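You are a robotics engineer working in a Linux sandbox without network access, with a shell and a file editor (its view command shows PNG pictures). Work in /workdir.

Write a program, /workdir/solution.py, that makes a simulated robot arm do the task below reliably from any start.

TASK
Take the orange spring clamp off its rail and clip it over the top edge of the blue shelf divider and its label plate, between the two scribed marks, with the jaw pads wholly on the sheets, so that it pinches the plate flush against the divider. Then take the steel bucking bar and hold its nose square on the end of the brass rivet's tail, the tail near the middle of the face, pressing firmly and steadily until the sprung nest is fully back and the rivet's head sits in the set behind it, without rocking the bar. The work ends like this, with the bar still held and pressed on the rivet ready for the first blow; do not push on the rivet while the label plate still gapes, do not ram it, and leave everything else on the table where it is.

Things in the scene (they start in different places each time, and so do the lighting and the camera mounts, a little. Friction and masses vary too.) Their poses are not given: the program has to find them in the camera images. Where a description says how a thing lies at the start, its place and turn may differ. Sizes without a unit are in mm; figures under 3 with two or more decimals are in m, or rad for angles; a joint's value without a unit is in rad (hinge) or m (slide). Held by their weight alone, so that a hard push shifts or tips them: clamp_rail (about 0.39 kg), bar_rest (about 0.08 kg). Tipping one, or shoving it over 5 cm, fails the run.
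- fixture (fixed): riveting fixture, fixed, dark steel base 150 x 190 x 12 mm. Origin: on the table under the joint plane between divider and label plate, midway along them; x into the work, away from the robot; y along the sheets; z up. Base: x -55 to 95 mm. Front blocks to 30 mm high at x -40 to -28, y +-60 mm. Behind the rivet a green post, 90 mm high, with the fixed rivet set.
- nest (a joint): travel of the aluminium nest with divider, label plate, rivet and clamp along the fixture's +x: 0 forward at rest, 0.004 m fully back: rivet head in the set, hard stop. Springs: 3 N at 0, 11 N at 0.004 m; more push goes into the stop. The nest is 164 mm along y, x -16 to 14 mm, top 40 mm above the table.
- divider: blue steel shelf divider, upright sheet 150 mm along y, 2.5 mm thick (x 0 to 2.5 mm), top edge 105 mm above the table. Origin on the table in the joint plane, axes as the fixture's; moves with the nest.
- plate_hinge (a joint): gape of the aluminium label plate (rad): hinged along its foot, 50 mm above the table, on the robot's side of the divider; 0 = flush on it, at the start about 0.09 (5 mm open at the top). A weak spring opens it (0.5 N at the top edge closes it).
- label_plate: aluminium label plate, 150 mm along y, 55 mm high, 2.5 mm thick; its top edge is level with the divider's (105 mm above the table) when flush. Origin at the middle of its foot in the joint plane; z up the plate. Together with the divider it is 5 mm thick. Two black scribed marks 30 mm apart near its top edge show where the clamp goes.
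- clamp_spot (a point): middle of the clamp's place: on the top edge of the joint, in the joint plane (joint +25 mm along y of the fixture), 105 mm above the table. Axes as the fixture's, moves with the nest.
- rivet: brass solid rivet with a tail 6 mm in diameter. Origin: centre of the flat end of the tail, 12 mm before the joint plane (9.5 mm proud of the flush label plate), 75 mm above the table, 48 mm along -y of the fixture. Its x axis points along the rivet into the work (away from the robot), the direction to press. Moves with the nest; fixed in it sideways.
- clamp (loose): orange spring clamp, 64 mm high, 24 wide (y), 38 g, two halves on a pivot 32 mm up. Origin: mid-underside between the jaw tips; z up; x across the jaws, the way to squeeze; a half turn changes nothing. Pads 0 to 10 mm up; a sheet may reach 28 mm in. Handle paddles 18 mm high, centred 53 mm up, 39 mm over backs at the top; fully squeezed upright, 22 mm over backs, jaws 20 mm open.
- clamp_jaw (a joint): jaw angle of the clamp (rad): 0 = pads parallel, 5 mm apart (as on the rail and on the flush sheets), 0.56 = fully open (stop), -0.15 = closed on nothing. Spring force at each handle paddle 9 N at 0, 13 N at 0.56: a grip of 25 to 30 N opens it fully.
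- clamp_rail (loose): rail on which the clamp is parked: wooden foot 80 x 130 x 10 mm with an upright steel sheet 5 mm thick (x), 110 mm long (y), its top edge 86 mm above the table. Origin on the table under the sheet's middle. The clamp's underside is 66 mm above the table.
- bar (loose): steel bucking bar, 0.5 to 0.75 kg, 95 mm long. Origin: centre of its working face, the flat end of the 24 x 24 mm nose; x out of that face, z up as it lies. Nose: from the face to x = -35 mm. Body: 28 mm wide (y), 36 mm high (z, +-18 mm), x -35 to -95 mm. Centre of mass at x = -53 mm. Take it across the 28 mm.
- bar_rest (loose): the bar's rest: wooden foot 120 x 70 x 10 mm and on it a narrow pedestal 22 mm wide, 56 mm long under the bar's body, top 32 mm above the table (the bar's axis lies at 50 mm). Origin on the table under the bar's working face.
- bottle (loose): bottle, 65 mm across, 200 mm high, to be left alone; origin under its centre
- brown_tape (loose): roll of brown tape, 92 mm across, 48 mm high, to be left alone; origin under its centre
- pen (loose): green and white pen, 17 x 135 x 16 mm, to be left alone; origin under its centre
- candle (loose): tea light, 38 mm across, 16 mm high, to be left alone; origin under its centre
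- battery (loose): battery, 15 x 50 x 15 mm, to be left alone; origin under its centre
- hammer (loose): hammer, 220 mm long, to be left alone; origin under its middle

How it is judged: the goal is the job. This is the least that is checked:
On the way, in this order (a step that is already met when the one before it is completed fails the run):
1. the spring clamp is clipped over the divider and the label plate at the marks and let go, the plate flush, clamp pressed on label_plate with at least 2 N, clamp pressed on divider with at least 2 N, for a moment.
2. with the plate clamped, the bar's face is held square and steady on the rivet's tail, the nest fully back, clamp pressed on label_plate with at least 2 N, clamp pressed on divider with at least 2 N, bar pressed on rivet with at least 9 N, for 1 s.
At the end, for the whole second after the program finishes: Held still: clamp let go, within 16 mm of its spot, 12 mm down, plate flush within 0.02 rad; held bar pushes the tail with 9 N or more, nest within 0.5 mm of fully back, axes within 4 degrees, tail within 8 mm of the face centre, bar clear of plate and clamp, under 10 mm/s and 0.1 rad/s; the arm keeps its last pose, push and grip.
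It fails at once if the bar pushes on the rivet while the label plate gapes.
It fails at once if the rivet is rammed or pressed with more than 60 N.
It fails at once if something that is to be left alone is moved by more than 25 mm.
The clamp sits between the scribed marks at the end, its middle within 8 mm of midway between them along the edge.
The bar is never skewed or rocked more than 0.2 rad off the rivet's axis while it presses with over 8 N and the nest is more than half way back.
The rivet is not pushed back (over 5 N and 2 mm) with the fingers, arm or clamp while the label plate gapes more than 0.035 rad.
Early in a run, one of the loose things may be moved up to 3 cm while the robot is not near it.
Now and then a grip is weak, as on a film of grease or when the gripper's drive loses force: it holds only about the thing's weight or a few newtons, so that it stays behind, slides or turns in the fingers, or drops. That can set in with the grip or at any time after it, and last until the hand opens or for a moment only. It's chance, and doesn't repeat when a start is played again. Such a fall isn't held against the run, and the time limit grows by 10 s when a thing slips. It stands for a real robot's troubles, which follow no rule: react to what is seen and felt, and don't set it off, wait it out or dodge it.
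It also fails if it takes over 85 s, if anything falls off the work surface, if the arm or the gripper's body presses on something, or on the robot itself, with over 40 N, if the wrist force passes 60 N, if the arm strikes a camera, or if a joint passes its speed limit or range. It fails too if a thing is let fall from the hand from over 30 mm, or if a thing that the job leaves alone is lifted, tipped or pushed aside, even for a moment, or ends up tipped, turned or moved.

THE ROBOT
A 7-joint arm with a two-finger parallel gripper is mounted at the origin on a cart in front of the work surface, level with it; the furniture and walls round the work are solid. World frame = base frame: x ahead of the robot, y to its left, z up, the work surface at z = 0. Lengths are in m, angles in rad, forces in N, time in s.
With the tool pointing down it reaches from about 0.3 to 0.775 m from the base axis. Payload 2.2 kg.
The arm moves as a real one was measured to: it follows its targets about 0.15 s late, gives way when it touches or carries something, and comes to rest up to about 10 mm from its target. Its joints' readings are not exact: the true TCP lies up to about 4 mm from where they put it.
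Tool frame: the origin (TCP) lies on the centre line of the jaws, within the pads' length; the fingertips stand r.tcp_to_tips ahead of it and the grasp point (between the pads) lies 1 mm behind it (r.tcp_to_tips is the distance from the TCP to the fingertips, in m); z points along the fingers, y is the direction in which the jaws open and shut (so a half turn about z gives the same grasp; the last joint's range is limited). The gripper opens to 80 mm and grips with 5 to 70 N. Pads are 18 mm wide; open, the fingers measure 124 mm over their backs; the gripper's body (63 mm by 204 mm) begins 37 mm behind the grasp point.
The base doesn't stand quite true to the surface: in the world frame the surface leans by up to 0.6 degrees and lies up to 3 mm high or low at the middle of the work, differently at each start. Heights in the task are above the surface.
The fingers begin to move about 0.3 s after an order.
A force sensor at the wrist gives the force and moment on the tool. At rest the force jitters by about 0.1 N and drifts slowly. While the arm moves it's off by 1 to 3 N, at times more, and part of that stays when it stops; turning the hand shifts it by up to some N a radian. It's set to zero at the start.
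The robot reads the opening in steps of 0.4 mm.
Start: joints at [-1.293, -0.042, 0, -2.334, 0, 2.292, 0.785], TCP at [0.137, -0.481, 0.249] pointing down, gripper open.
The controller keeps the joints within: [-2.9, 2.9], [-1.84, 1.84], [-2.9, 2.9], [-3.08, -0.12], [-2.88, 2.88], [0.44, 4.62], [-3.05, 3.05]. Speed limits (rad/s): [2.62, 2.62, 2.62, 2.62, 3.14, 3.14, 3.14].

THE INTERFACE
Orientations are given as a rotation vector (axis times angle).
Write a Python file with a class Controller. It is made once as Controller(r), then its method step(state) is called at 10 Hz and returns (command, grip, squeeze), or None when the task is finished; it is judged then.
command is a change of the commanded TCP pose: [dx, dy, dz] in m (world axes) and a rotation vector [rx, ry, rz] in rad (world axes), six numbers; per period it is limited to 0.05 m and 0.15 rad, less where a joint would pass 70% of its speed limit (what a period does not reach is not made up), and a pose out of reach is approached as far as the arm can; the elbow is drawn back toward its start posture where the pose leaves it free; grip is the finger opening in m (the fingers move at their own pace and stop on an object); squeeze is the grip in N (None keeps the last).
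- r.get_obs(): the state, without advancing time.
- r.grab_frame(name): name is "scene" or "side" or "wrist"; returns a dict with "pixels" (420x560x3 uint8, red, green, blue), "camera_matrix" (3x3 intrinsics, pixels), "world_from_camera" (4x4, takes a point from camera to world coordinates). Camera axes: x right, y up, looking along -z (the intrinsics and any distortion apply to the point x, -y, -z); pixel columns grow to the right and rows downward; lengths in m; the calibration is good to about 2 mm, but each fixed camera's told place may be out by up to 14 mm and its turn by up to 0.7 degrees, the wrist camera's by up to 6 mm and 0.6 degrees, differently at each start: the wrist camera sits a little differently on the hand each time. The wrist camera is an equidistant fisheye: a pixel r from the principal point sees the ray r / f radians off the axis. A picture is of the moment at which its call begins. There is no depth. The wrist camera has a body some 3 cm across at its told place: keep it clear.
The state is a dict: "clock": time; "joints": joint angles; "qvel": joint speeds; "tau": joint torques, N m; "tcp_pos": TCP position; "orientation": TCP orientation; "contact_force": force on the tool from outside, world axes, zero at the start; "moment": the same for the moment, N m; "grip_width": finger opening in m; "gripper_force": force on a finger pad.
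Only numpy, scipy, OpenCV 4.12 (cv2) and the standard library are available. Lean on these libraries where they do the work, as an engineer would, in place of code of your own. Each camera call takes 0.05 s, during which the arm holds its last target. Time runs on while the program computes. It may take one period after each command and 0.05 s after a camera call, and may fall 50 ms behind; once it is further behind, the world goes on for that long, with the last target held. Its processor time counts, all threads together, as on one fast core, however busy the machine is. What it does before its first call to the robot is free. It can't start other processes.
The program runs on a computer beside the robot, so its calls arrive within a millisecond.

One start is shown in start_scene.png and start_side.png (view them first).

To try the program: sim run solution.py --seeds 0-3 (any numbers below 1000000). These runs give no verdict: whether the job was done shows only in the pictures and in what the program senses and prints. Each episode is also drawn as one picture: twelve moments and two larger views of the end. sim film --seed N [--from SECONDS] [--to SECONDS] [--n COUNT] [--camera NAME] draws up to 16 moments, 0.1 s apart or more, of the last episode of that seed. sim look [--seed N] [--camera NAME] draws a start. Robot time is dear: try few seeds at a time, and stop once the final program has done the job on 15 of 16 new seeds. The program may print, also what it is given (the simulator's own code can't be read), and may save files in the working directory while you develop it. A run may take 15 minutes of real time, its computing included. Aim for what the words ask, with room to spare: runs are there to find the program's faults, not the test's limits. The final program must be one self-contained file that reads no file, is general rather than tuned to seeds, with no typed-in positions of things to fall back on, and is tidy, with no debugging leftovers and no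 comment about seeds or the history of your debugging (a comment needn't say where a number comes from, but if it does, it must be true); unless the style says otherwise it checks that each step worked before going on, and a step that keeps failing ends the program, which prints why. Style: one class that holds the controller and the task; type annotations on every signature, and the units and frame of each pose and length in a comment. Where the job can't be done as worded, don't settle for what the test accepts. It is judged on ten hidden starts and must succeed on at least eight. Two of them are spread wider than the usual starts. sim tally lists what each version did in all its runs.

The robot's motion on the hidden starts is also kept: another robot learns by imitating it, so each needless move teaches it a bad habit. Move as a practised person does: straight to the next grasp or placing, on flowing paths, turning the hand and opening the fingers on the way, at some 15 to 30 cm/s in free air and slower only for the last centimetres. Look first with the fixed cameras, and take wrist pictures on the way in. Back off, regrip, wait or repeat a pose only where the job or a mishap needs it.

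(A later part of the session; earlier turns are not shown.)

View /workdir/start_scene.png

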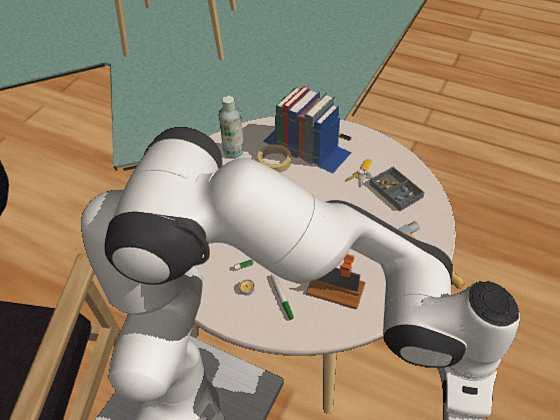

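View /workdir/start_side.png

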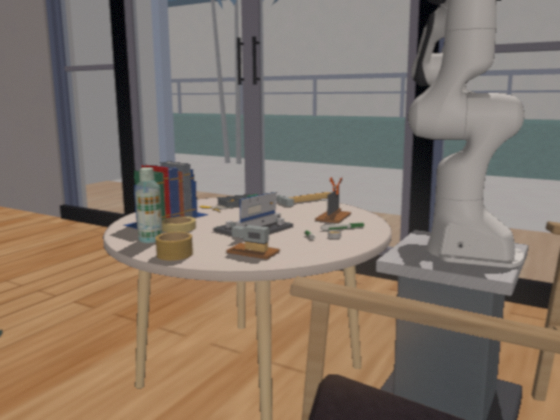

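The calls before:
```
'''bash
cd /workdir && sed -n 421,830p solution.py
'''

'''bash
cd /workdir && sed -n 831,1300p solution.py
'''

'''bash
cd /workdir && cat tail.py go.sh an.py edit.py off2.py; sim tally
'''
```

```text
        self._detach(thing, np.eye(4))
        thing.fixed = False

    def _refind_held(self, thing: Record) -> bool:
        """Find a thing that has slid or turned between the pads."""
        view = self._view("wrist")
        turned = [view.tool @ self._pose(pitch=pitch) @ thing.pose for pitch in np.arange(-1.5, 1.51, 0.1)]
        shifts = np.array(list(product(np.arange(-0.03, 0.031, 0.002), [0], np.arange(-0.016, 0.031, 0.002))))
        return self._relocate(view, thing, [(pose, shifts @ view.tool[:3, :3].T) for pose in turned])

    def _supported(self, thing: Record) -> bool:
        """Whether the held thing may be let go where it is."""
        pose = self._tool() @ thing.pose
        if thing is self.clamp:
            for sheet, top in ((self.rail, RAIL_TOP), (self.fixture, CLAMP_SPOT[2])):
                if sheet.pose is not None:
                    x, y, z = self._apply(np.linalg.inv(sheet.pose), pose[:3, 3])
                    if abs(x) < 0.006 and abs(y) < 0.05 and top - 0.03 < z < top - 0.003:
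                        return True
        return thing.home is not None and np.linalg.norm(
            self._apply(pose, thing.shape.centre[-1]) - self._apply(thing.home, thing.shape.centre[-1])) < 0.008

    def _parking(self, thing: Record) -> Array:
        """The nearest station that sets the held thing on bare table with room round the hand."""
        room = 0.01 * cv2.distanceTransform((self.bare & self.reachable).astype(np.uint8), cv2.DIST_L2, 3)
        here = self._parking_at(thing, self.reference)
        lying = self._apply(self._station_pose(here) @ thing.pose, thing.shape.corners.reshape(-1, 3))
        cells = np.round((lying[:, :2] - here[:2]) / 0.01).astype(int)
        least = np.min([np.roll(room, (-row, -column), (0, 1)) for column, row in cells], axis=0)
        distance = np.linalg.norm(self.grid[..., :2] - here[:2], axis=2)
        fits = (least > 0.012) & (room > 0.038) & (np.linalg.norm(self.grid, axis=2) > 0.34)
        for point in self.grid[fits][np.argsort(distance[fits])[:240:2]]:
            goal = self._parking_at(thing, np.r_[point, here[3:]])
            if self._clearance(self._station_pose(goal)) > 0.015:
                return goal
        raise RuntimeError(f"there is no room to put the {thing.name} down")

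    def _parking_at(self, thing: Record, station: Array) -> Array:
        """Station with the same x and y that stands the clamp, or lays the bar, on the table."""
        tool = self._station_pose(station)
        axes = (tool @ thing.pose)[:3, :3]
        sides = np.c_[axes[:, 1:], -axes[:, 1:]]
        up = axes[:, 2] if thing is self.clamp else sides[:, sides[2].argmax()]
        tool[:3, :3] = Rotation.align_vectors([0, 0, 1], up)[0].as_matrix() @ tool[:3, :3]
        lowest = self._apply(tool @ thing.pose, thing.shape.corners)[..., 2].min()
        return self._raised(self._station(tool, station[3]), self._table_height(station) - lowest)

    def _find(self, thing: Record) -> Steps:
        """Look from above for a thing that is not where it was meant to be."""
        last = self._apply(thing.pose, thing.shape.centre[-1])
        self.opening = 0.07
        for dx, dy, height in ((0, 0, 0.19), (0, 0, 0.3), (-0.1, 0, 0.24), (0.1, 0, 0.24), (0, 0.12, 0.24), (0, -0.12, 0.24)):
            bearing, radius = np.arctan2(last[1] + dy, last[0] + dx), np.hypot(last[0] + dx, last[1] + dy)
            radius = np.clip(radius, 0.34, 0.72)
            goal = np.array([radius * np.cos(bearing), radius * np.sin(bearing), height, self.reference[3], 0, 0])
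            yield from self._follow(lambda start: [np.r_[start[:2], max(start[2], height) + 0.001, start[3:]], goal],
                                    [0.02], [], tolerance=0.02, careful=False)
            view = self._view("wrist")
            for other in (self.fixture, self.rail, self.rest):
                if other.fixed:
                    self._track(view, other)
            if self._find_clamp(view) if thing is self.clamp else self._find_bar(view, last + [dx, dy, 0]):
                return
        raise RuntimeError(f"the {thing.name} cannot be found")

    def _find_clamp(self, view: Record) -> bool:
        """Seek the clamp on either sheet, then on the table wherever something is reddish."""
        for sheet, top, jaw in ((self.rail, RAIL_TOP, 0.0), (self.fixture, CLAMP_SPOT[2], JAW_CLIPPED)):
            if sheet.pose is not None:
                self._set_jaw(jaw)
                shifts = np.array(list(product([-0.002, 0, 0.002], np.arange(-0.06, 0.061, 0.003),
                                               np.arange(-0.03, 0.0, 0.003)))) @ sheet.pose[:3, :3].T
                if self._relocate(view, self.clamp, [(sheet.pose @ self._pose([0, 0, top], roll=roll), shifts)
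                                                     for roll in np.arange(-0.8, 0.81, 0.2)]):
                    return True
        self._set_jaw(JAW_SHUT)
        redness = cv2.GaussianBlur(self._plan(view).tints[..., 1], (0, 0), 1.0)
        peaks = (redness > 0.4) & (redness == cv2.dilate(redness, np.ones((5, 5)))) & self.reachable
        spots = [*self.grid[peaks][np.argsort(-redness[peaks])[:3]], self.clamp.pose[:3, 3]]
        ways = [self._pose(roll=np.pi / 2), self._pose(pitch=1.33), np.eye(4)]      # on its side, back, jaws
        return any(self._relocate(view, self.clamp, self._fallen(self.clamp, spot, ways, 0.03)) for spot in spots)

    def _find_bar(self, view: Record, last: Array) -> bool:
        """Seek the bar where it was let go, on its rest, then on the table round the world point `last`."""
        shifts = np.array(list(product(np.arange(-0.015, 0.016, 0.003), np.arange(-0.009, 0.01, 0.003), [0])))
        known = [self.bar.pose, self.rest.pose @ self._pose([0, 0, BAR_ON_REST])]
        near = [(pose @ self._pose(yaw=yaw), shifts @ pose[:3, :3].T) for pose in known for yaw in (-0.15, 0, 0.15)]
        return (self._relocate(view, self.bar, near) or self._relocate(
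            view, self.bar, self._fallen(self.bar, last, [np.eye(4), self._pose(roll=np.pi / 2)], 0.1)))

    def _fallen(self, thing: Record, spot: Array, ways: list[Array], radius: float) -> list[tuple[Array, Array]]:
        """World poses, each with shifts to try, of a thing on the table within `radius` of a world point."""
        steps = np.arange(-radius, radius + 1e-6, 0.004)
        shifts = np.array(list(product(steps, steps, [0])))
        guesses = []
        for way, yaw in product(ways, np.arange(0, 2 * np.pi, np.pi / 16)):
            pose = self._pose(yaw=yaw) @ way
            corners = self._apply(pose, thing.shape.corners).reshape(-1, 3)
            pose[:3, 3] = np.r_[spot[:2] - corners[:, :2].mean(0), self._table_height(spot) - corners[:, 2].min()]
            guesses.append((pose, shifts))
        return guesses

    # ------------------------------------------------------------------ room round the hand

    def _table_height(self, point: Array) -> float:
        """World z of the table under a world point."""
        ground = next((thing.pose for thing in (self.fixture, self.rail) if thing.fixed), np.eye(4))
        return float(ground[2, 3] - ground[:2, 2] @ (point[:2] - ground[:2, 3]))

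    def _clearance(self, tool: Array) -> float:
        """Least distance from the hand's body, its camera and what it holds to the standing things."""
        body = np.array(list(product(*(np.linspace(*span, n) for span, n in zip(HAND_BODY, (4, 11, 2))))))
        held = [self._apply(thing.pose, thing.shape.point[::6]) for thing in self.things if thing.held]
        points = self._apply(tool, np.vstack([np.linalg.inv(self.pads.pose)[:3, 3], body, *held]))
        least = 1.0
        for thing in self.things:
            if thing.pose is not None and not thing.held and thing.pose[2, 3] + 0.03 * (thing.shape.half.max() > 0.05) > 0.025:
                local = self._apply(np.linalg.inv(thing.pose), points)[:, None] - thing.shape.centre
                outside = np.abs(np.einsum("pbj,bji->pbi", local, thing.shape.axes)) - thing.shape.half
                distances = np.linalg.norm(np.maximum(outside, 0), axis=2).min(1)
                least = min(least, distances[0] - CAMERA_RADIUS, distances.min())
        return least

    def _safe_height(self, start: Array, end: Array, lowest: float) -> float:
        """The lowest TCP height, from `lowest` up, at which the hand can pass between two stations."""
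        samples = 2 + int(np.linalg.norm((end - start) * self._metric()) / 0.025)
        for height in np.arange(lowest, 0.23, 0.015):
            way = np.linspace(start, end, samples)
            way[:, 2] = height
            needed = min(0.02, *(self._clearance(self._station_pose(way[k])) - 0.003 for k in (0, -1)))
            if needed > 0.004 and all(self._clearance(self._station_pose(station)) > needed for station in way[1:-1]):
                return float(height)
        return max(lowest, 0.23)

    # ------------------------------------------------------------------ motion

    def _servo(self, free: Optional[Array] = None) -> Command:
        """The command that brings the hand to the reference; along `free` (world) it may give way.

        Joint friction is fed forward, and what error is left is integrated, most when moving slowly.
        """
        measured = self._station(self._tool(), self.reference[3])
        jacobian = self._jacobian(measured)
        self.error = (0.4 * self.recent[-2] + 0.6 * self.recent[-3] - measured
                      - jacobian @ (JOINT_LAG * self.state["qvel"]))
        if free is not None:
            self.error[:3] -= free * (self.error[:3] @ free)
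        limit = np.repeat([0.03, 0.12], 3)
        self.trim = np.clip(self.trim + self.error * 0.3 / (1 + (self.speed / 0.07) ** 2), -limit, limit)
        turning = np.linalg.pinv(jacobian) @ (self.reference - self.recent[-1])
        self.rubbing += (np.sign(turning) - self.rubbing) * (1 - np.exp(-np.abs(turning) / 0.0014))
        self.recent = self.recent[1:] + [self.reference.copy()]
        change = self.reference + self.trim + jacobian @ (JOINT_FRICTION * self.rubbing) - self.commanded
        change /= max(1.0, np.linalg.norm(change[:3]) / 0.048, np.linalg.norm(change[3:]) / 0.145)
        before, after = self._station_pose(self.commanded), self._station_pose(self.commanded + change)
        self.commanded = self.commanded + change
        turn = Rotation.from_matrix(after[:3, :3] @ before[:3, :3].T).as_rotvec()
        return np.r_[change[:3], turn], self.opening, self.squeeze

    def _jacobian(self, station: Array) -> Array:
        """Change of the station per rad of each joint, for a hand that is near upright."""
        link, columns = np.eye(4), []
        cos, sin = np.cos(station[3]), np.sin(station[3])
        for (length, twist, offset), angle in zip(LINKS, self.state["joints"]):
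            link = link @ self._pose([length, 0, 0], roll=twist * np.pi / 2) @ self._pose([0, 0, offset], angle)
            x, y, z = axis = link[:3, 2]
            columns.append([*np.cross(axis, station[:3] - link[:3, 3]), z, cos * y - sin * x, cos * x + sin * y])
        return np.transpose(columns)

    def _follow(self, route: Callable[[Array], list[Array]], rounding: list[float], watch: list[Record],
                needs: Optional[Record] = None, tolerance: float = 0.003, careful: bool = True) -> Steps:
        """Move through the stations that `route` gives for a start, while the wrist camera corrects them.

        Corners are rounded by `rounding` (m). The last is not passed without a fresh fix on `needs`.
        A `careful` move stops, and returns why, when a grip slips; any move stops at a bump.
        """
        corners = np.array([self.reference, *route(self.reference)])
        calm = np.array(self.state["contact_force"])
        place, waited = 0.0, 0
        for tick in count():
            duration = PERIOD
            if watch and tick % 2:
                self._look(watch)
                duration += CAMERA_TIME
            trouble = self._slipping() if careful else None
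            if np.linalg.norm(self.state["contact_force"] - calm) > 18:
                trouble = "the hand bumped into something"
            if waited > 15:
                trouble = f"the wrist camera does not find the {needs.name}"
            if trouble:
                yield from self._halt()
                return trouble
            shift = np.array(route(corners[0])) - corners[1:]
            size = np.abs(shift * self._metric()).max()
            if size > 0.3:                          # the other way round after all: set out afresh
                corners, place = np.array([self.reference, *route(self.reference)]), 0.0
                self.speed = min(self.speed, 0.05)
            else:
                corners[1:] += shift * min(1.0 if size < 0.002 else 0.6, 0.015 / max(size, 1e-9))
            path, gate = self._rounded(corners, rounding)
            arc = np.r_[0, np.cumsum(np.linalg.norm(np.diff(path, axis=0) * self._metric(), axis=1) + 1e-9)]
            done = np.interp(place, np.arange(len(arc)), arc)
            ready = needs is None or (needs.fixed and self.state["clock"] - needs.seen_at < 0.8 and size < 0.012)
            end = arc[-1] if ready or done > arc[gate] + 0.001 else arc[gate]
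            self.speed = min(self.speed + ACCELERATION * duration, self._top_speed(path, arc, done, end))
            if done > arc[gate] and end - done > 0.012 and (needs or not careful):
                leg = corners[-1, :3] - corners[-2, :3]         # on the last leg, let the hand get in line
                astray = np.linalg.norm(np.cross(self.state["tcp_pos"] - corners[-1, :3], leg))
                astray = max(0.0, astray / (np.linalg.norm(leg) + 1e-9) - tolerance)
                self.speed = min(self.speed, max(0.012, 0.06 + 4.0 * (end - done - 0.02) - 12.0 * astray))
            done = min(end, done + self.speed * duration)
            place = np.interp(done, arc, np.arange(len(arc)))
            self.reference = np.array([np.interp(done, arc, column) for column in path.T])
            yield self._servo()
            if done >= arc[-1]:
                break
            waited += done >= end and not (needs.fixed and size >= 0.012)
        self.speed = 0.0
        for _ in range(8):
            measured = self._station(self._tool(), self.reference[3])
            if np.linalg.norm((self.reference - measured) * self._metric(0.05)) < tolerance:
                break
            yield self._servo()
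        return self._slipping() if careful else None

    def _top_speed(self, path: Array, arc: Array, done: float, end: float) -> float:
        """Speed allowed `done` m along a path by its bends ahead and by a stop at `end` m."""
        lengths = np.diff(arc)
        headings = np.diff(path, axis=0) * self._metric() / lengths[:, None]
        bends = np.linalg.norm(np.diff(headings, axis=0), axis=1) * 2 / (lengths[1:] + lengths[:-1])
        ahead = arc[1:-1] - done
        speeds = np.sqrt(ACCELERATION / (bends + 1e-6) + 2 * ACCELERATION * np.abs(ahead))
        return min(0.018 + 2.3 * max(end - done, 0), speeds[ahead > 0].min(initial=SPEED))

    def _halt(self) -> Steps:
        """Stop about where the hand is."""
        if self.speed > 0:
            self.reference, self.speed = self.recent[-2].copy(), 0.0
            for _ in range(2):
                yield self._servo()

    @staticmethod
    def _metric(lever: float = LEVER) -> Array:
        """Weights that turn a difference of stations into m."""
        return np.repeat([1.0, lever], 3)

    def _rounded(self, corners: Array, rounding: list[float]) -> tuple[Array, int]:
        """Stations along a polyline with Bezier corners, and the index of the last corner's middle."""
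        lengths = np.linalg.norm(np.diff(corners, axis=0) * self._metric(), axis=1) + 1e-9
        claims = np.r_[0, rounding, 0]
        share = np.minimum(1.0, 0.98 * lengths / (claims[:-1] + claims[1:] + 1e-9))
        t = np.linspace(0, 1, 11)[:, None]
        path = [corners[:1]]
        for i, radius in enumerate(rounding, 1):
            enter = corners[i] + (corners[i - 1] - corners[i]) * radius * share[i - 1] / lengths[i - 1]
            leave = corners[i] + (corners[i + 1] - corners[i]) * radius * share[i] / lengths[i]
            path.append((1 - t) ** 2 * enter + 2 * t * (1 - t) * corners[i] + t ** 2 * leave)
        stations = np.vstack(path + [corners[-1:]])
        return stations, max(0, len(stations) - 7)

    def _await_fingers(self) -> Steps:
        """Hold still until the fingers have moved and stopped."""
        first = last = self.state["grip_width"]
        for tick in range(25):
            yield self._servo()
            width = self.state["grip_width"]
            if abs(width - last) < 0.0005 and (abs(width - first) > 0.002 or tick > 7):
                return
            last = width

    def _open(self) -> Steps:
        self.opening = max(0.056, self.state["grip_width"] + 0.015)
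        yield from self._await_fingers()

    # ------------------------------------------------------------------ poses

    @staticmethod
    def _pose(position: Any = (0, 0, 0), yaw: float = 0.0, pitch: float = 0.0, roll: float = 0.0) -> Array:
        pose = np.eye(4)
        pose[:3, :3] = Rotation.from_euler("ZYX", [yaw, pitch, roll]).as_matrix()
        pose[:3, 3] = position
        return pose

    def _station_pose(self, station: Array) -> Array:
        return self._pose(station[:3], *station[3:]) @ DOWN

    @staticmethod
    def _station(pose: Array, near_yaw: float) -> Array:
        yaw, pitch, roll = Rotation.from_matrix((pose @ DOWN)[:3, :3]).as_euler("ZYX")
        return np.r_[pose[:3, 3], near_yaw + (yaw - near_yaw + np.pi) % (2 * np.pi) - np.pi, pitch, roll]

    @staticmethod
    def _raised(station: Array, height: float) -> Array:
        return station + np.array([0, 0, height, 0, 0, 0])

    @staticmethod
    def _twist(change: Array) -> Array:
        """Pose for a shift and a rotation vector."""
        pose = np.eye(4)
        pose[:3, :3] = Rotation.from_rotvec(change[3:]).as_matrix()
        pose[:3, 3] = change[:3]
        return pose

    @staticmethod
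    def _apply(pose: Array, points: Array) -> Array:
        return points @ pose[:3, :3].T + pose[:3, 3]

    def _tool(self, state: Optional[dict[str, Any]] = None) -> Array:
        """Measured TCP pose in the world."""
        state = state or self.state
        return self._twist(np.r_[state["tcp_pos"], state["orientation"]])

    # ------------------------------------------------------------------ things

    def _thing(self, name: str, boxes: list[Box], sure: float = 1.0) -> Record:
        """What is known of a thing; `sure` is the colour match that the scene camera must reach."""
        shape = self._shape(boxes)
        return Record(
            name=name, boxes=boxes, shape=shape, sure=sure,
            laden=shape,        # its shape with what it carries at the start
            carrier=None,       # what it starts on, `height` m above that one's origin
            pose=None,          # in the world, or in the tool frame while held
            cov=None,           # of a twist in its own frame
            rough=0,            # rank of the fixed camera that placed it
            fixed=False,        # whether the wrist camera follows it
            seen_at=0.0, seen_from=None, misses=0,      # last fix: time, world TCP pose; failures since
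            held=False, slides=0,                       # slides: successive pictures in which it slid
            gripped=None, home=None, width=0.0)         # at the grip: pose in tool frame, in world; opening

    def _stack(self, thing: Record, carrier: Record, height: float) -> None:
        thing.carrier, thing.height = carrier, height
        carrier.laden = self._shape(carrier.boxes + [(material, np.add(centre, [0, 0, 1000 * height]), *others)
                                                     for material, centre, *others in thing.boxes])

    def _world(self, thing: Record, tool: Array) -> Array:
        return tool @ thing.pose if thing.held else thing.pose

    def _attach(self, thing: Record, shift: Array) -> None:
        """Note that a thing is gripped, and moved by `shift` (its own frame) in the gripping."""
        thing.home, thing.width = thing.pose, self.state["grip_width"]
        thing.pose = thing.gripped = np.linalg.inv(self._tool()) @ thing.pose @ shift
        thing.cov = self._doubt(0.0015, 0.02)
        thing.held, thing.carrier, thing.slides, thing.misses = True, None, 0, 0

    def _detach(self, thing: Record, shift: Array) -> None:
        thing.pose, thing.held = self._tool() @ thing.pose @ shift, False
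        if thing is self.bar:
            self.trim[2] -= BAR_SAG

    def _set_jaw(self, jaw: float) -> None:
        self.clamp.shape = self._shape(self._clamp_boxes(jaw))

    @staticmethod
    def _doubt(shift: float, turn: float) -> Array:
        """Covariance of a twist, from standard deviations in m and rad."""
        return np.diag(np.square(np.repeat([shift, turn], 3)))

    @staticmethod
    def _fixture_boxes(gape: float) -> list[Box]:
        centre = (-1.25 - 27.5 * np.sin(gape), 0, 50 + 27.5 * np.cos(gape))
        return FIXTURE + [("other", centre, (2.5, 150, 55), 1, -gape)]

    @staticmethod
    def _clamp_boxes(jaw: float) -> list[Box]:
        boxes = [("other", (0, 0, 32), (6, 26, 6), 3, 0)]
        cos, sin = np.cos(jaw / 2), np.sin(jaw / 2)
        for (material, (x, _, z), size, radius, pitch), side in product(CLAMP_HALF, (-1, 1)):
            centre = (side * (x * cos - (z - 32) * sin), 0, 32 + x * sin + (z - 32) * cos)
            boxes.append((material, centre, size, radius, side * (pitch - jaw / 2)))
        return boxes

    @staticmethod
    def _shape(boxes: list[Box]) -> Record:
        """Boxes as arrays (m, own frame), with points along the edges of their unrounded cores."""
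        material = np.array([MATERIALS.index(box[0]) for box in boxes])
        centre, size, radius = (np.array([box[k] for box in boxes], float) / 1000 for k in (1, 2, 3))
        axes = Rotation.from_rotvec([(0, box[4], 0) for box in boxes]).as_matrix()
        core = size / 2 - radius[:, None]
        rows = []
        for i, k, s, t in product(range(len(boxes)), range(3), (-1, 1), (-1, 1)):
            samples = int(np.clip(round(2 * core[i, k] / 0.0025), 1, 24)) if boxes[i][0] != "other" else 0
            along, a, b = axes[i][:, k], s * axes[i][:, k - 1], t * axes[i][:, k - 2]
            middle = centre[i] + a * core[i, k - 1] + b * core[i, k - 2]
            rows += [np.r_[i, middle + along * core[i, k] * ((2 * j + 1) / samples - 1), along, a, b]
                     for j in range(samples)]
        edges = np.array(rows)
        signs = np.array(list(product((-0.5, 0.5), repeat=3)))
        corners = centre[:, None] + np.einsum("bij,bkj->bki", axes, signs * size[:, None])
        return Record(material=material, centre=centre, half=size / 2, radius=radius, axes=axes,
                      corners=corners, box=edges[:, 0].astype(int), point=edges[:, 1:4],
                      along=edges[:, 4:7], face_a=edges[:, 7:10], face_b=edges[:, 10:13])

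    # ------------------------------------------------------------------ pictures

    def _view(self, camera: str) -> Record:
        """A picture. pose: the camera in the world, x right, y down, z ahead."""
        state = self.robot.get_obs()
        frame = self.robot.grab_frame(camera)
        rgb = frame["pixels"].astype(np.float32)
        matrix = np.array(frame["camera_matrix"])
        view = Record(camera=camera, rank=CAMERAS.index(camera) + 1, rgb=rgb, log=cv2.log(cv2.GaussianBlur(rgb, (3, 3), 0) + 4),
                      focal=matrix[0, 0], centre=matrix[:2, 2], tool=self._tool(state), time=state["clock"],
                      pose=np.array(frame["world_from_camera"]) @ DOWN, plan=None,
                      clear=np.ones(rgb.shape[:2], np.uint8), past_hand=np.ones(rgb.shape[:2], np.uint8))
        if camera == "wrist":
            self._measure_mount(view, state["grip_width"])
            view.pose = view.tool @ np.linalg.inv(self.pads.pose)
            view.fingers = [self._pose([0, side * state["grip_width"] / 2, 0], yaw)
                            for side, yaw in ((1, 0), (-1, np.pi))]
            view.past_hand[HAND_ROW:] = view.clear[HAND_ROW:] = 0
```

```text
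            for finger, corners in product(view.fingers, self.finger.corners):
                pixels = self._project(view, self._apply(self.pads.pose @ finger, corners))
                cv2.fillConvexPoly(view.clear, cv2.convexHull(pixels.astype(np.int32)), 0)
            for corners in (c for t in self.things if t.held for c in self._apply(t.pose, t.shape.corners)):
                pixels = self._project(view, self._apply(self.pads.pose, corners))
                cv2.fillConvexPoly(view.clear, cv2.convexHull(pixels.astype(np.int32)), 0)
            view.clear = cv2.erode(view.clear, np.ones((3, 3)))
        return view

    @staticmethod
    def _project(view: Record, points: Array) -> Array:
        """Pixels of points given in the camera's frame."""
        if view.camera == "wrist":
            off_axis = np.hypot(points[..., 0], points[..., 1]) + 1e-9
            scale = np.arctan2(off_axis, points[..., 2]) / off_axis
        else:
            scale = 1 / np.maximum(points[..., 2], 1e-3)
        return (points[..., :2] * (view.focal * scale)[..., None] + view.centre).astype(np.float32)

    @staticmethod
    def _on_plane(view: Record, pixel: Array, height: float) -> Array:
        """World point at `height` that is seen at a pixel."""
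        offset = (pixel - view.centre) / view.focal
        angle = np.linalg.norm(offset) + 1e-9
        ray = view.pose[:3, :3] @ np.r_[offset, angle / np.tan(angle) if view.camera == "wrist" else 1]
        return view.pose[:3, 3] + ray * (height - view.pose[2, 3]) / ray[2]

    def _look_from(self, camera: str, things: list[Record]) -> None:
        """Give rough places from a fixed camera to those things that have no better one."""
        rank = CAMERAS.index(camera) + 1
        things = [thing for thing in things if not thing.fixed and thing.rough < rank]
        if not things:
            return
        view = self._view(camera)
        for thing in things:
            score, pose = self._search(view, thing, 0.2 if thing.rough else np.inf)
            if score > (0.36 if camera == "side" else thing.sure):
                thing.rough = rank
                self._place(thing, pose)

    def _place(self, thing: Record, pose: Array) -> None:
        """Take a new pose for a thing, and for what it carries if that has no fix of its own."""
        thing.pose = pose
        for load in self.things:
            if load.carrier is thing and not load.fixed:
                load.pose = pose @ self._pose([0, 0, load.height])

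    def _look(self, things: list[Record]) -> None:
        """Take a wrist picture and follow the things in it; seek at most one that has no fix."""
        view = self._view("wrist")
        self._note_bare_table(view)
        may_search = True
        for thing in things:
            if thing.fixed:
                self._track(view, thing)
            if thing.fixed:
                continue
            if thing.carrier is not None and thing.carrier.fixed:
                places = np.arange(-0.042, 0.043, 0.007) if thing is self.clamp else [0.0]
                self._acquire(view, thing, [thing.carrier.pose @ self._pose([0, y, thing.height]) for y in places],
                              0.004, 0.015)
            elif thing is self.clamp or thing is self.bar:
                if thing.carrier is None:
                    self._acquire(view, thing, [thing.pose], 0.006, 0.05)
            elif may_search and self._in_sight(view, thing):
                may_search = False
                score, pose = self._search(view, thing, 0.2 if thing.rough or thing.seen_at else np.inf)
                if score > 0.35:
                    self._acquire(view, thing, [pose], 0.01, 0.015)

    def _in_sight(self, view: Record, thing: Record) -> bool:
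        if thing.pose is None:
            return True
        u, v = self._project(view, self._apply(np.linalg.inv(view.pose) @ thing.pose, thing.shape.centre[0]))
        return -40 < u < 600 and -40 < v < HAND_ROW + 20

    # ------------------------------------------------------------------ coarse search by colour

    def _plan(self, view: Record) -> Record:
        """The picture laid out on a 1 cm world grid just above the table, as tints; notes the table's colour."""
        if view.plan is None:
            pixels = self._project(view, self._apply(np.linalg.inv(view.pose), self.grid))
            seen = cv2.remap(view.clear, pixels, None, cv2.INTER_NEAREST) > 0
            log = cv2.remap(view.log, pixels, None, cv2.INTER_LINEAR)
            warmth = log[..., 0] - log[..., 2]
            pale = log[seen & self.reachable & (warmth > -0.15) & (warmth < 0.28)]
            if len(pale) > 150:
                self.white[view.camera] = np.median(pale[pale[:, 1] >= np.median(pale[:, 1])], axis=0)
            tints = self._tints(log - self.white[view.camera]) * seen[..., None]
            table = seen & (np.abs(tints[..., 0]) < 0.6) & (np.abs(tints[..., 1]) < 0.3)
            view.plan = Record(pixels=pixels, tints=tints, seen=seen, table=table)
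        return view.plan

    def _note_bare_table(self, view: Record) -> None:
        """Mark grid points that look like the table and have no edge near them."""
        plan = self._plan(view)
        relief = cv2.morphologyEx(np.ascontiguousarray(view.log[..., 1]), cv2.MORPH_GRADIENT, np.ones((15, 15)))
        near = np.linalg.norm(self.grid - view.pose[:3, 3], axis=2) > 0.18
        self.bare |= plan.table & near & (cv2.remap(relief, plan.pixels, None, cv2.INTER_NEAREST) < 0.07)

    @staticmethod
    def _tints(log: Array) -> Array:
        """Warmth, redness and brightness from log colours relative to the table's."""
        red, green, blue = np.moveaxis(log, -1, 0)
        return np.stack([np.tanh((red - blue) * 3), np.clip((red - green) * 2.5, -1, 2),
                         (red + green + blue) * 0.16], axis=-1).astype(np.float32)

    def _search(self, view: Record, thing: Record, radius: float) -> tuple[float, Optional[Array]]:
        """Correlation and world pose of the best colour match within `radius` of the thing's last place."""
        shape, plan = thing.laden, self._plan(view)
        warm = MATERIALS[shape.material[0]] in ("wood", "orange")
        like = np.clip(plan.tints[..., 1] * 2 if warm else -plan.tints[..., 0] - 1.5 * plan.tints[..., 2] - 0.3, 0, 1)
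        width = 200 * shape.half[0, :2].mean()          # grid cells
        blobs = cv2.GaussianBlur(like, (0, 0), width / 3) - cv2.GaussianBlur(like, (0, 0), width / 1.5)
        table, seen = (cv2.blur(mask.astype(np.float32), (int(width) + 12,) * 2) for mask in (plan.table, plan.seen))
        peaks = self.reachable & (table > 0.4 * seen) & (blobs > 0.05) & (blobs == cv2.dilate(blobs, np.ones((9, 9))))
        if thing.pose is not None:
            peaks &= np.linalg.norm(self.grid - self._apply(thing.pose, shape.centre[0]), axis=2) < radius
        for other in (self.rail, self.rest, self.fixture):
            if other is not thing and (other.fixed or other.rough == view.rank):
                peaks &= np.linalg.norm(self.grid - self._apply(other.pose, other.shape.centre[0]), axis=2) > 0.09
        span = {"fixture": 0.75 * np.pi, "rail": np.pi}.get(thing.name, 2 * np.pi)
        best = (0.0, None)
        for point in self.grid[peaks][np.argsort(-blobs[peaks])[:2 if view.camera == "wrist" else 3]]:
            score, point, yaw = self._match(view, shape, point, np.arange(-span / 2, span / 2, np.pi / 8),
                                            max(0.04, 0.0035 * width))
            if score > 0.3:
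                score, point, yaw = self._match(view, shape, point, yaw + np.linspace(-0.3, 0.3, 9), 0.016)
            if score > best[0] and REACH[0] < np.hypot(*point[:2]) < REACH[1]:
                best = (score, self._standing(shape, point, np.array([yaw]))[0])
        return best

    @staticmethod
    def _standing(shape: Record, point: Array, yaws: Array) -> Array:
        """World poses, turned by `yaws`, that put the shape's first box over a world point."""
        poses = np.tile(np.eye(4), (len(yaws), 1, 1))
        poses[:, :3, :3] = Rotation.from_rotvec(np.outer(yaws, [0, 0, 1])).as_matrix()
        poses[:, :2, 3] = point[:2] - poses[:, :2, :3] @ shape.centre[0]
        return poses

    def _match(self, view: Record, shape: Record, point: Array, yaws: Array,
               slack: float) -> tuple[float, Array, float]:
        """Best correlation, world point and yaw of the shape, drawn and slid up to `slack` m about."""
        camera = np.linalg.inv(view.pose)
        middle = self._apply(camera, point)
        anchor = self._project(view, middle)
        cell = max(0.004, np.ptp(shape.corners, axis=(0, 1)).max() / 32)       # m per template pixel
        shrink = view.focal / np.linalg.norm(middle) * cell
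        poses = camera @ self._standing(shape, point, yaws)
        corners = shape.corners @ poses[:, None, :3, :3].swapaxes(2, 3) + poses[:, None, None, :3, 3]
        outlines = (self._project(view, corners) - anchor) / shrink
        low = np.floor(outlines.min((0, 1, 2))) - 3
        width, height = (np.ceil(outlines.max((0, 1, 2))) + 4 - low).astype(int)
        if width * height > 8000:
            return 0.0, point, 0.0
        drawn = np.zeros((len(yaws), height, width), np.uint8)
        order = np.argsort(shape.centre[:, 2])
        for canvas, outline in zip(drawn, ((outlines - low) * 16).astype(np.int32)):
            for i in order:
                cv2.fillConvexPoly(canvas, cv2.convexHull(outline[i]), int(shape.material[i]), shift=4)
        masks = (cv2.dilate(drawn.reshape(-1, width), np.ones((7, 7))) > 0).reshape(len(yaws), -1).astype(np.float32)
        logs = np.log(np.add(list(COLOURS.values()), 4))
        templates = self._tints(logs - logs[0]).T[:, drawn.reshape(len(yaws), -1)]     # tint, yaw, pixel

        margin = round(slack / cell)
        warp = np.c_[np.eye(2) * shrink, anchor + (low - margin) * shrink]
        log, clear = (cv2.warpAffine(image, warp, (width + 2 * margin, height + 2 * margin),
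                                     flags=cv2.INTER_LINEAR | cv2.WARP_INVERSE_MAP) for image in (view.log, view.clear))
        tints = np.moveaxis(self._tints(log - self.white[view.camera]) * clear[..., None], 2, 0)
        stride = 2 if margin > 4 else 1
        windows = sliding_window_view(np.concatenate([tints, [np.sum(tints ** 2, 0), clear]], dtype=np.float32),
                                      (height, width), (1, 2))
        windows = windows[:, ::stride, ::stride].reshape(5, -1, height * width).swapaxes(1, 2)
        *sums, squares, counts = masks @ windows        # each by yaw and shift, over what can be seen
        *drawn_sums, drawn_squares = np.concatenate([templates, [np.sum(templates ** 2, 0)]]) @ windows[4]
        counts += 1
        shared = np.sum(templates @ windows[:3] - np.multiply(sums, drawn_sums) / counts, 0)
        spread = ((squares - np.sum(np.square(sums), 0) / counts + 0.02 * counts)
                  * (drawn_squares - np.sum(np.square(drawn_sums), 0) / counts + 0.02 * counts))
        scores = shared / np.sqrt(spread) * np.minimum(1, 0.15 + 1.25 * counts / masks.sum(1, keepdims=True))
        scores += 0.03 * (np.cos(yaws)[:, None] - 1)    # of two likely ways round, the one facing away
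        side = 2 * margin // stride + 1
        turn, row, column = np.unravel_index(scores.argmax(), (len(yaws), side, side))
        pixel = anchor + (np.array([column, row]) * stride - margin) * shrink
        return float(scores.max()), self._on_plane(view, pixel, point[2]), yaws[turn]

    # ------------------------------------------------------------------ fine fit to edges

    @staticmethod
    def _contrast_table() -> Array:
        """For a material before another: weights on log colour that give 1 across a clear edge.

        Hue is used where it differs, since shadows leave it alone; otherwise brightness. A fourth
        number is 1 where either of the two may be the brighter.
        """
        logs = np.log([COLOURS[material] for material in MATERIALS])
        table = np.zeros((len(logs), len(logs), 4), np.float32)
        for i, j in permutations(range(len(logs)), 2):
            difference = logs[i] - logs[j]
            hue = difference - difference.mean()
            strength = np.linalg.norm(hue)
            if strength > 0.2:
                table[i, j, :3] = hue / strength / min(0.75 * strength, 0.3)
            elif MATERIALS[j] == "other":
                continue
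            elif abs(difference.mean()) > 0.5:
                table[i, j, :3] = np.sign(difference.mean()) / 1.2 + 30 * hue
            else:
                table[i, j] = (1.5, 1.5, 1.5, 1)
        return table

    def _outline(self, view: Record, thing: Record, pose: Array, alone: bool = False) -> tuple[Array, Array, Array]:
        """Visible outline of a thing at a world pose: points, outward normals (own frame), contrasts."""
        shape = thing.shape
        own = np.linalg.inv(pose)
        eye = self._apply(own, view.pose[:3, 3])
        rays = shape.point - eye
        normals = np.cross(shape.along, rays)
        sines = np.linalg.norm(normals, axis=1)
        keep = ((np.sum(rays * shape.face_a, 1) * np.sum(rays * shape.face_b, 1) < 0)
                & (sines > 0.25 * np.linalg.norm(rays, axis=1)))
        box, normals = shape.box[keep], normals[keep] / sines[keep, None]
        normals *= np.sign(np.sum(normals * (shape.face_a + shape.face_b)[keep], 1))[:, None]
        points = shape.point[keep] + normals * shape.radius[box, None]

        scene = [(shape, np.eye(4))]
        if not alone:
            scene += [(self.finger, own @ view.tool @ finger) for finger in view.fingers]
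        for other in [] if alone else self.things:
            if other is not thing and other.pose is not None and (other.fixed or other.carrier is not None):
                relative = own @ self._world(other, view.tool)
                if np.linalg.norm(relative[:3, 3]) < 0.2:
                    scene.append((other.shape, relative))
        axes = np.concatenate([at[:3, :3] @ part.axes for part, at in scene])
        centre = np.concatenate([self._apply(at, part.centre) for part, at in scene])
        half = np.concatenate([part.half for part, _ in scene])
        material = np.concatenate([part.material for part, _ in scene])
        start = np.einsum("bji,bj->ib", axes, eye - centre)[:, None]
        aside = normals * np.linalg.norm(points - eye, axis=1)[:, None] * 0.006
        slopes = np.vstack([points + aside, points - aside]) - eye
        slopes = slopes @ axes.transpose(2, 1, 0) + 1e-12
        middle, extent = -start / slopes, half.T[:, None] / np.abs(slopes)
        enter, leave = (middle - extent).max(0), (middle + extent).min(0)
        hits = np.where((enter < leave) & (enter > 0), enter, np.inf).reshape(2, len(points), len(half))
        hits[:, np.arange(len(points)), box] = np.inf
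        behind = np.where(np.isfinite(hits[0].min(1)), material[hits[0].argmin(1)], 0)
        contrast = self.contrast[material[box], behind]
        keep = (hits.min((0, 2)) > 0.99) & contrast.any(1)
        return points[keep], normals[keep], contrast[keep]

    def _edges(self, view: Record, pose: Array, points: Array, normals: Array, contrast: Array,
               reach: int) -> Record:
        """Seek each outline point's edge up to `reach` px along its normal; `pose`: in the camera."""
        seen = self._apply(pose, points)
        pixel_size = np.linalg.norm(seen, axis=1) / view.focal
        pixels = self._project(view, seen)
        outward = self._project(view, seen + normals @ pose[:3, :3].T * pixel_size[:, None]) - pixels
        steps = np.arange(-reach - 3, reach + 4, dtype=np.float32)
        lines = pixels[:, None] + outward[:, None] * steps[:, None]
        rgb, log = (cv2.remap(image, lines, None, cv2.INTER_LINEAR) for image in (view.rgb, view.log))
        clear = cv2.remap(view.past_hand, lines, None, cv2.INTER_NEAREST) > 0
        key = np.einsum("nsc,nc->ns", log, contrast[:, :3])
        wide, narrow = (np.clip(np.maximum(drop, -drop * contrast[:, 3:]), 0, 1)
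                        for drop in (key[:, 1:-5] - key[:, 5:-1], 1.5 * (key[:, 2:-4] - key[:, 4:-2])))
        slope = np.linalg.norm(rgb[:, 2:] - rgb[:, :-2], axis=2)
        before, here, after = slope[:, 1:-3], slope[:, 2:-2], slope[:, 3:-1]
        peak = (here >= before) & (here > after) & clear[:, 1:-5] & clear[:, 5:-1]
        strength = peak * here / (here + 15) * wide * narrow
        offsets = steps[3:-3] + peak * 0.5 * (before - after) / np.minimum(before - 2 * here + after, -1e-6)
        best = np.arange(len(points)), (strength * np.exp(-0.5 * (offsets / reach) ** 2)).argmax(1)
        visible = clear[:, reach + 1:reach + 6].all(1)
        return Record(offset=offsets[best], found=visible & (strength[best] > 0.12), visible=visible,
                      pixel_size=pixel_size, pixels=pixels, outward=outward)

    def _fit(self, view: Record, outline: Callable[[Array], tuple[Array, Array, Array]], pose: Array,
             cov: Array, reaches: tuple[int, ...]) -> Record:
        """Robust fit of a pose (camera frame) to the picture's edges, with `pose`, `cov` as prior."""
        prior, total = np.linalg.inv(cov), np.zeros(6)
        fit = Record(pose=pose, cov=cov, count=0, visible=0, share=0.0, total=0)
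        for reach in reaches:
            points, normals, contrast = outline(fit.pose)
            if len(points) < 12:
                return fit
            edges = self._edges(view, fit.pose, points, normals, contrast, reach)
            jacobian = np.c_[normals, np.cross(points, normals)] / edges.pixel_size[:, None]
            change = np.zeros(6)
            for scale in (reach / 2, reach / 3, reach / 5, reach / 5):
                residual = edges.offset - jacobian @ change
                weighted = jacobian.T * (edges.found / (1 + (residual / scale) ** 2) ** 2)
                information = weighted @ jacobian + prior
                change = np.linalg.solve(information, weighted @ edges.offset - prior @ total)
            total = total + change
            agree = edges.found & (np.abs(edges.offset - jacobian @ change) < 1.2)
            share = agree.sum() / max(1, edges.visible.sum())
            for facing in (np.abs(normals[:, :2]) > 0.7).T & edges.visible:     # long sides alone prove little
                if facing.sum() > 10:
                    share = min(share, agree[facing].mean() + 0.25)
            fit = Record(pose=fit.pose @ self._twist(change), cov=np.linalg.inv(information), share=share,
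                         count=int(agree.sum()), visible=int(edges.visible.sum()), total=len(points), edges=edges)
        return fit

    def _fit_thing(self, view: Record, thing: Record, pose: Array, cov: Array,
                   reaches: tuple[int, ...]) -> Record:
        """As _fit, with poses in the world."""
        fit = self._fit(view, lambda seen: self._outline(view, thing, view.pose @ seen),
                        np.linalg.inv(view.pose) @ pose, cov, reaches)
        fit.pose = view.pose @ fit.pose
        return fit

    def _accept(self, view: Record, thing: Record, fit: Record) -> None:
        self._place(thing, np.linalg.inv(view.tool) @ fit.pose if thing.held else fit.pose)
        thing.cov, thing.fixed, thing.misses = fit.cov, True, 0
        thing.seen_at, thing.seen_from = view.time, view.tool

    def _acquire(self, view: Record, thing: Record, guesses: list[Array], spread: float, lean: float) -> bool:
        """Get a first fix from world poses good to about `spread` m and `lean` rad from level."""
        cov = np.diag(np.square([spread, spread, 0.004, lean, lean, 0.08]))
        if len(guesses) > 1:
            guesses = [max(guesses, key=lambda pose: self._fit_thing(view, thing, pose, cov, (6,)).count)]
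        fit = self._fit_thing(view, thing, guesses[0], cov, (12, 8, 5, 3))
        good = fit.share > 0.62 and fit.count > 40 and fit.visible > 0.55 * fit.total
        if good:
            self._accept(view, thing, fit)
        return good

    def _track(self, view: Record, thing: Record) -> None:
        """Update a fixed thing. Its doubt grows as the arm moves, for the joints' readings are inexact."""
        moved = np.linalg.inv(thing.seen_from) @ view.tool
        travel = np.linalg.norm(moved[:3, 3]) + 0.3 * Rotation.from_matrix(moved[:3, :3]).magnitude()
        travel = 0.0 if thing.held else min(travel, 0.4)
        pose = self._world(thing, view.tool)
        cov = thing.cov + self._doubt(0.0002 + 0.008 * travel, 0.001 + 0.015 * travel)
        fit = self._fit_thing(view, thing, pose, cov, (7, 3))
        if thing.held and fit.share < 0.8:
            loose = self._fit_thing(view, thing, pose, cov + self._sliding(thing.pose), (14, 8, 5, 3))
            slid = loose.share > max(0.6, fit.share + 0.2)
            fit, thing.slides = (loose, thing.slides + 1) if slid else (fit, 0)
        else:
            thing.slides = 0
        if fit.share > 0.5 and fit.count > 15:
            self._accept(view, thing, fit)
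        elif fit.visible > 0.7 * fit.total and fit.visible > 20:
            thing.misses += 1
            if thing.misses > 1 and not thing.held and thing is not self.fixture:
                thing.fixed = False

    @staticmethod
    def _sliding(held: Array) -> Array:
        """Covariance (own frame) of a thing at `held` (tool frame) that slides and turns between the pads."""
        x, y, z = held[:3, :3]
        moves = np.array([[*x, 0, 0, 0], [*z, 0, 0, 0], [*np.cross(y, held[:3, 3] @ held[:3, :3]), *y]])
        return moves.T @ np.diag(np.square([0.005, 0.005, 0.12])) @ moves

    def _relocate(self, view: Record, thing: Record, guesses: list[tuple[Array, Array]]) -> bool:
        """Get a fix from many guesses, each a world pose with world shifts to try."""
        camera, ranked = np.linalg.inv(view.pose), []
        soft = cv2.GaussianBlur(view.log, (0, 0), 1.5) * view.past_hand[..., None]
        for pose, shifts in guesses:
            points, normals, contrast = self._outline(view, thing, pose, alone=not thing.held)
            if len(points) < 25:
                continue
            keep = np.linspace(0, len(points) - 1, 48).astype(int)
            points = self._apply(camera @ pose, points[keep]) + (shifts @ camera[:3, :3].T)[:, None]
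            aside = normals[keep] @ (camera @ pose)[:3, :3].T * np.linalg.norm(points.mean((0, 1))) * 3 / view.focal
            inside, outside = (cv2.remap(soft, self._project(view, points + side * aside), None, cv2.INTER_NEAREST)
                               for side in (-1, 1))
            drop = np.einsum("snc,nc->sn", inside - outside, contrast[keep, :3])
            scores = (np.clip(np.maximum(drop, -drop * contrast[keep, 3]), 0, 1)
                      * ((inside[..., 0] > 1) & (outside[..., 0] > 1))).mean(1)
            ranked.append((scores.max(), self._pose(shifts[scores.argmax()]) @ pose))
        ranked.sort(key=lambda guess: -guess[0])
        cov = self._doubt(0.001, 0.02) + self._sliding(thing.pose) if thing.held else self._doubt(0.005, 0.1)
        fits = [self._fit_thing(view, thing, pose, cov, (8, 6, 4, 3)) for _, pose in ranked[:8]]
        fits = [fit for fit in fits if fit.share > 0.68 and fit.count > 25 and fit.visible > 0.6 * fit.total]
        if fits:
            self._accept(view, thing, max(fits, key=lambda fit: fit.count * fit.share))
            thing.carrier = None
        return bool(fits)

    def _measure_mount(self, view: Record, width: float) -> None:
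        """Update the tool's pose in the wrist camera's frame from the edges of the finger pads."""
        if any(thing.held for thing in self.things):
            return
        points, along, outward = (np.array([
            np.multiply(value, [1, side, 1]) for (a, b, out), side in product(PAD_EDGES, (-1, 1))
            for value in {0: np.linspace(a, b, 8) / 1000 + [0, width / 2, 0], 1: [np.subtract(b, a)] * 8,
                          2: [out] * 8}[k]]) for k in range(3))
        darker = np.tile(np.float32([-0.8, -0.8, -0.8, 0]), (len(points), 1))

        def outline(pose: Array) -> tuple[Array, Array, Array]:
            normals = np.cross(along, points - np.linalg.inv(pose)[:3, 3])
            normals *= (np.sign(np.sum(normals * outward, 1)) / np.linalg.norm(normals, axis=1))[:, None]
            return points, normals, darker

        if self.pads.cov is None:
            told = np.linalg.inv(view.pose) @ view.tool
            cov = self._doubt(0.003, 0.005)
            fits = [self._fit(view, outline, self._pose([x, y, 0]) @ told, cov, (8, 5, 3))
                    for x, y in product((-0.004, 0, 0.004), repeat=2)]
            self.pads.pose, self.pads.cov = max(fits, key=lambda fit: fit.count).pose, cov
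        fit = self._fit(view, outline, self.pads.pose, self.pads.cov, (3,))
        if fit.share > 0.6:
            self.pads.pose, self.pads.cov = fit.pose, fit.cov
```

```text


import pickle as _pk, time as _tm, os as _os
_Base = Controller
class _Rec:
    def __init__(s, r): s.r = r; s.fr = []; s.tcp_to_tips = r.tcp_to_tips
    def get_obs(s): s.o = s.r.get_obs(); return s.o
    def grab_frame(s, n):
        f = s.r.grab_frame(n); s.fr.append((n, s.o, f)); return f
class Controller(_Base):
    def __init__(s, r):
        s.rec = _Rec(r); s.log = []; s.fits = []; s.said = []; super().__init__(s.rec)
    def _fit_thing(s, view, thing, pose, cov, reaches):
        f = super()._fit_thing(view, thing, pose, cov, reaches)
        if len(reaches) > 1: s.fits.append((len(s.rec.fr) - 1, thing.name, f, view.tool, thing.held))
        return f
    def step(s, st):
        t = _tm.process_time()
        try: o = super().step(st)
        except Exception:
            import traceback; print(traceback.format_exc()); o = None
        s.log.append(dict(st=st, ref=s.reference.copy(), cmd=s.commanded.copy(), err=s.error.copy(), trim=s.trim.copy(), o=o, cpu=_tm.process_time() - t, nf=len(s.rec.fr), pads=s.pads.pose,
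                          th={x.name: (x.pose, x.fixed, x.held) for x in s.things}))
        if o is None or st['clock'] > 83:
            n = f'd/r{int(_tm.time()) % 100000}_{_os.getpid()}.pkl'; print('log', n)
            _pk.dump((s.log, [(a, b, dict(c, pixels=cv2.imencode('.jpg', c['pixels'], [1, 98, cv2.IMWRITE_JPEG_SAMPLING_FACTOR, cv2.IMWRITE_JPEG_SAMPLING_FACTOR_444])[1])) for a, b, c in s.rec.fr], s.fits), open(n, 'wb')); return None
        return o
#!/bin/bash
cat solution.py tail.py > dbg.py; sim run dbg.py --seeds $1 | tee -a runs.txt
from off import *
def load(n):
    log,fr,fits=pickle.load(open(sorted(glob.glob(f'd/r*_{n}.pkl'))[-1],'rb'))
    for f in fr:
        if f[2]['pixels'].ndim<3: f[2]['pixels']=cv2.imdecode(f[2]['pixels'],1)
    return log,fr,fits
def trace(n,a=0,b=99):
    log,fr,fits=load(n)
    for L in log:
        s=L['st']
        if a<=s['clock']<=b: print(f"{s['clock']:5.2f} f{L['nf']-1:<3d} cpu{L['cpu']*1e3:4.0f}",(s['tcp_pos']*1e3).round(1),'ref',(L['ref'][:3]*1e3).round(1),L['ref'][3].round(2),'err',(L['err']*1e3).round(1),'F',s['contact_force'].round(1),'w%.1f g%.0f'%(s['grip_width']*1e3,s['gripper_force']))
def fl(n,names=None,a=0,b=99):
    log,fr,fits=load(n)
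    for i,nm,f,tool,held in fits:
        if (names and nm not in names) or not a<=fr[i][1]['clock']<=b: continue
        p=np.linalg.inv(tool)@f.pose@S.DOWN if held else f.pose
        print(f"f{i} {fr[i][1]['clock']:.2f} {nm:8s}{'H' if held else ' '} {f.count}/{f.visible}/{f.total} {f.share:.2f}",(p[:3,3]*1e3).round(1),Ro.from_matrix(p[:3,:3]).as_euler('ZYX').round(3))
def pics(n,ids,cols=3,k=1.15):
    log,fr,fits=load(n);I=[]
    for j in ids:
        im=cv2.resize((255*(fr[j][2]['pixels']/255)**.75).astype(np.uint8)[...,::-1],None,fx=k,fy=k,interpolation=cv2.INTER_CUBIC)
        for i,nm,f,tool,held in fits:
            if i==j and hasattr(f,'edges'):
                for p,ok,o in zip(f.edges.pixels,f.edges.found,f.edges.offset):
                    if abs(p).max()<2000: cv2.circle(im,tuple(((p+.5)*k).astype(int).tolist()),1,(0,255,0) if ok and abs(o)<1.5 else (0,0,255),-1)
        cv2.putText(im,f"f{j} {fr[j][1]['clock']:.2f}",(5,20),0,.6,(0,255,255),2);I.append(im)
    I+=[I[0]*0]*(-len(I)%cols)
    cv2.imwrite('m.png',np.vstack([np.hstack(I[i:i+cols]) for i in range(0,len(I),cols)]))
def rel(A,B):
    p=np.linalg.inv(A)@B;y=Ro.from_matrix(p[:3,:3]).as_euler('ZYX');return np.r_[p[:3,3]*1e3,y*1e3].round(1)
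def summ(n):
    log,fr,fits=load(n);print('==',n,'T',round(log[-1]['st']['clock'],1))
    prev=None
    for L in log:
        cur=(L['th']['clamp'][2],L['th']['bar'][2])
        if prev and cur!=prev: print('  t %.1f held'%L['st']['clock'],cur,'w %.1f'%(L['st']['grip_width']*1e3),'err',((L['ref'][:3]-L['st']['tcp_pos'])*1e3).round(1),'q7 %.2f'%L['st']['joints'][6],'ref',L['ref'].round(2))
        prev=cur
    fx=None;out=[]
    for i,nm,f,tool,held in fits:
        if nm=='fixture' and f.share>.55: fx=f.pose
        if nm=='clamp' and not held and fx is not None and np.linalg.norm(rel(fx,f.pose)[:2])<60: out.append((rel(fx,f.pose),round(f.share,2)))
    for o in out[:3]: print('  clamp on fix',*o)
    for nm in('clamp','bar'):
        H=[(np.linalg.inv(tool)@f.pose@S.DOWN,f.share,f.count) for i,n2,f,tool,held in fits if n2==nm and held]
        if H: print('  ',nm,'in hand',rel(np.eye(4),H[0][0]),rel(np.eye(4),H[-1][0]),' '.join('%.2f'%h[1] for h in H))
def sub(a,b,new,f='solution.py'):
    s=open(f).read();i=s.index(a);j=s.index(b,i) if b else len(s);open(f,'w').write(s[:i]+new+s[j:])
def rep(a,new,f='solution.py'):
    s=open(f).read();assert s.count(a)==1,(s.count(a),a);open(f,'w').write(s.replace(a,new))
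from an import *
r=R();c=S.Controller(r)
fr=pickle.load(open('d/ex2.pkl','rb'))[1]
orig=c._match
def srch(n,o,f):
    for t in c.things: t.pose=None;t.rough=0
    r.o,r.f=o,f;v=c._view(n);out=[]
    for t in(c.rail,c.rest,c.fixture):
        L=[]
        def m(*a):
            x=orig(*a)
            if a[-1]<.02: L.append(f'{x[0]:.2f}@{x[1][0]*100:.0f},{x[1][1]*100:.0f},{x[2]:.1f}')
            return x
        c._match=m;s,p=c._search(v,t,9)
        if s>(.36 if n=='side' else t.sure): t.pose=p;t.rough=v.rank
        out.append(t.name+' '+' '.join(L))
    print(n,' | '.join(out))
for i in range(12): print(i,end=' ');srch('side',fr[1][1],dict(fr[1][2],pixels=cv2.imread(f'd/side_{i}.png')[...,::-1].copy()))
for f in sorted(glob.glob('d/r*.pkl')):
    log,F,_=load(f.split('_')[1][:-4]);print(f,[ (t,None if log[-1]['th'][t][0] is None else (log[-1]['th'][t][0][:2,3]*100).round().tolist(),log[-1]['th'][t][1]) for t in('rail','rest','fixture')])
    for x in F:
        if x[0]!='wrist': print('   ',end='');srch(*x)
version 1, ex1.py: 2 runs, on seeds 0-1; peak wrist force 2 N, highest fall 0 mm, largest shift of a thing to be left alone 0 mm
version 2, ex2.py: 1 runs, on seeds 0; peak wrist force 2 N, highest fall 0 mm, largest shift of a thing to be left alone 0 mm
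version 3, ex3.py: 1 runs, on seeds 0; peak wrist force 2 N, highest fall 0 mm, largest shift of a thing to be left alone 0 mm
version 4, dbg.py: 2 runs, on seeds 0-1; peak wrist force 20 N, highest fall 0 mm, largest shift of a thing to be left alone 4 mm
version 5, dbg.py: 8 runs, on seeds 1-8; peak wrist force 33 N, highest fall 0 mm, largest shift of a thing to be left alone 3 mm
version 6, deep.py: 1 runs, on seeds 3; peak wrist force 18 N, highest fall 0 mm, largest shift of a thing to be left alone 3 mm
version 7, dbg.py: 3 runs, on seeds 4-6; peak wrist force 18 N, highest fall 0 mm, largest shift of a thing to be left alone 6 mm
The program as it stands hasn't run.
```

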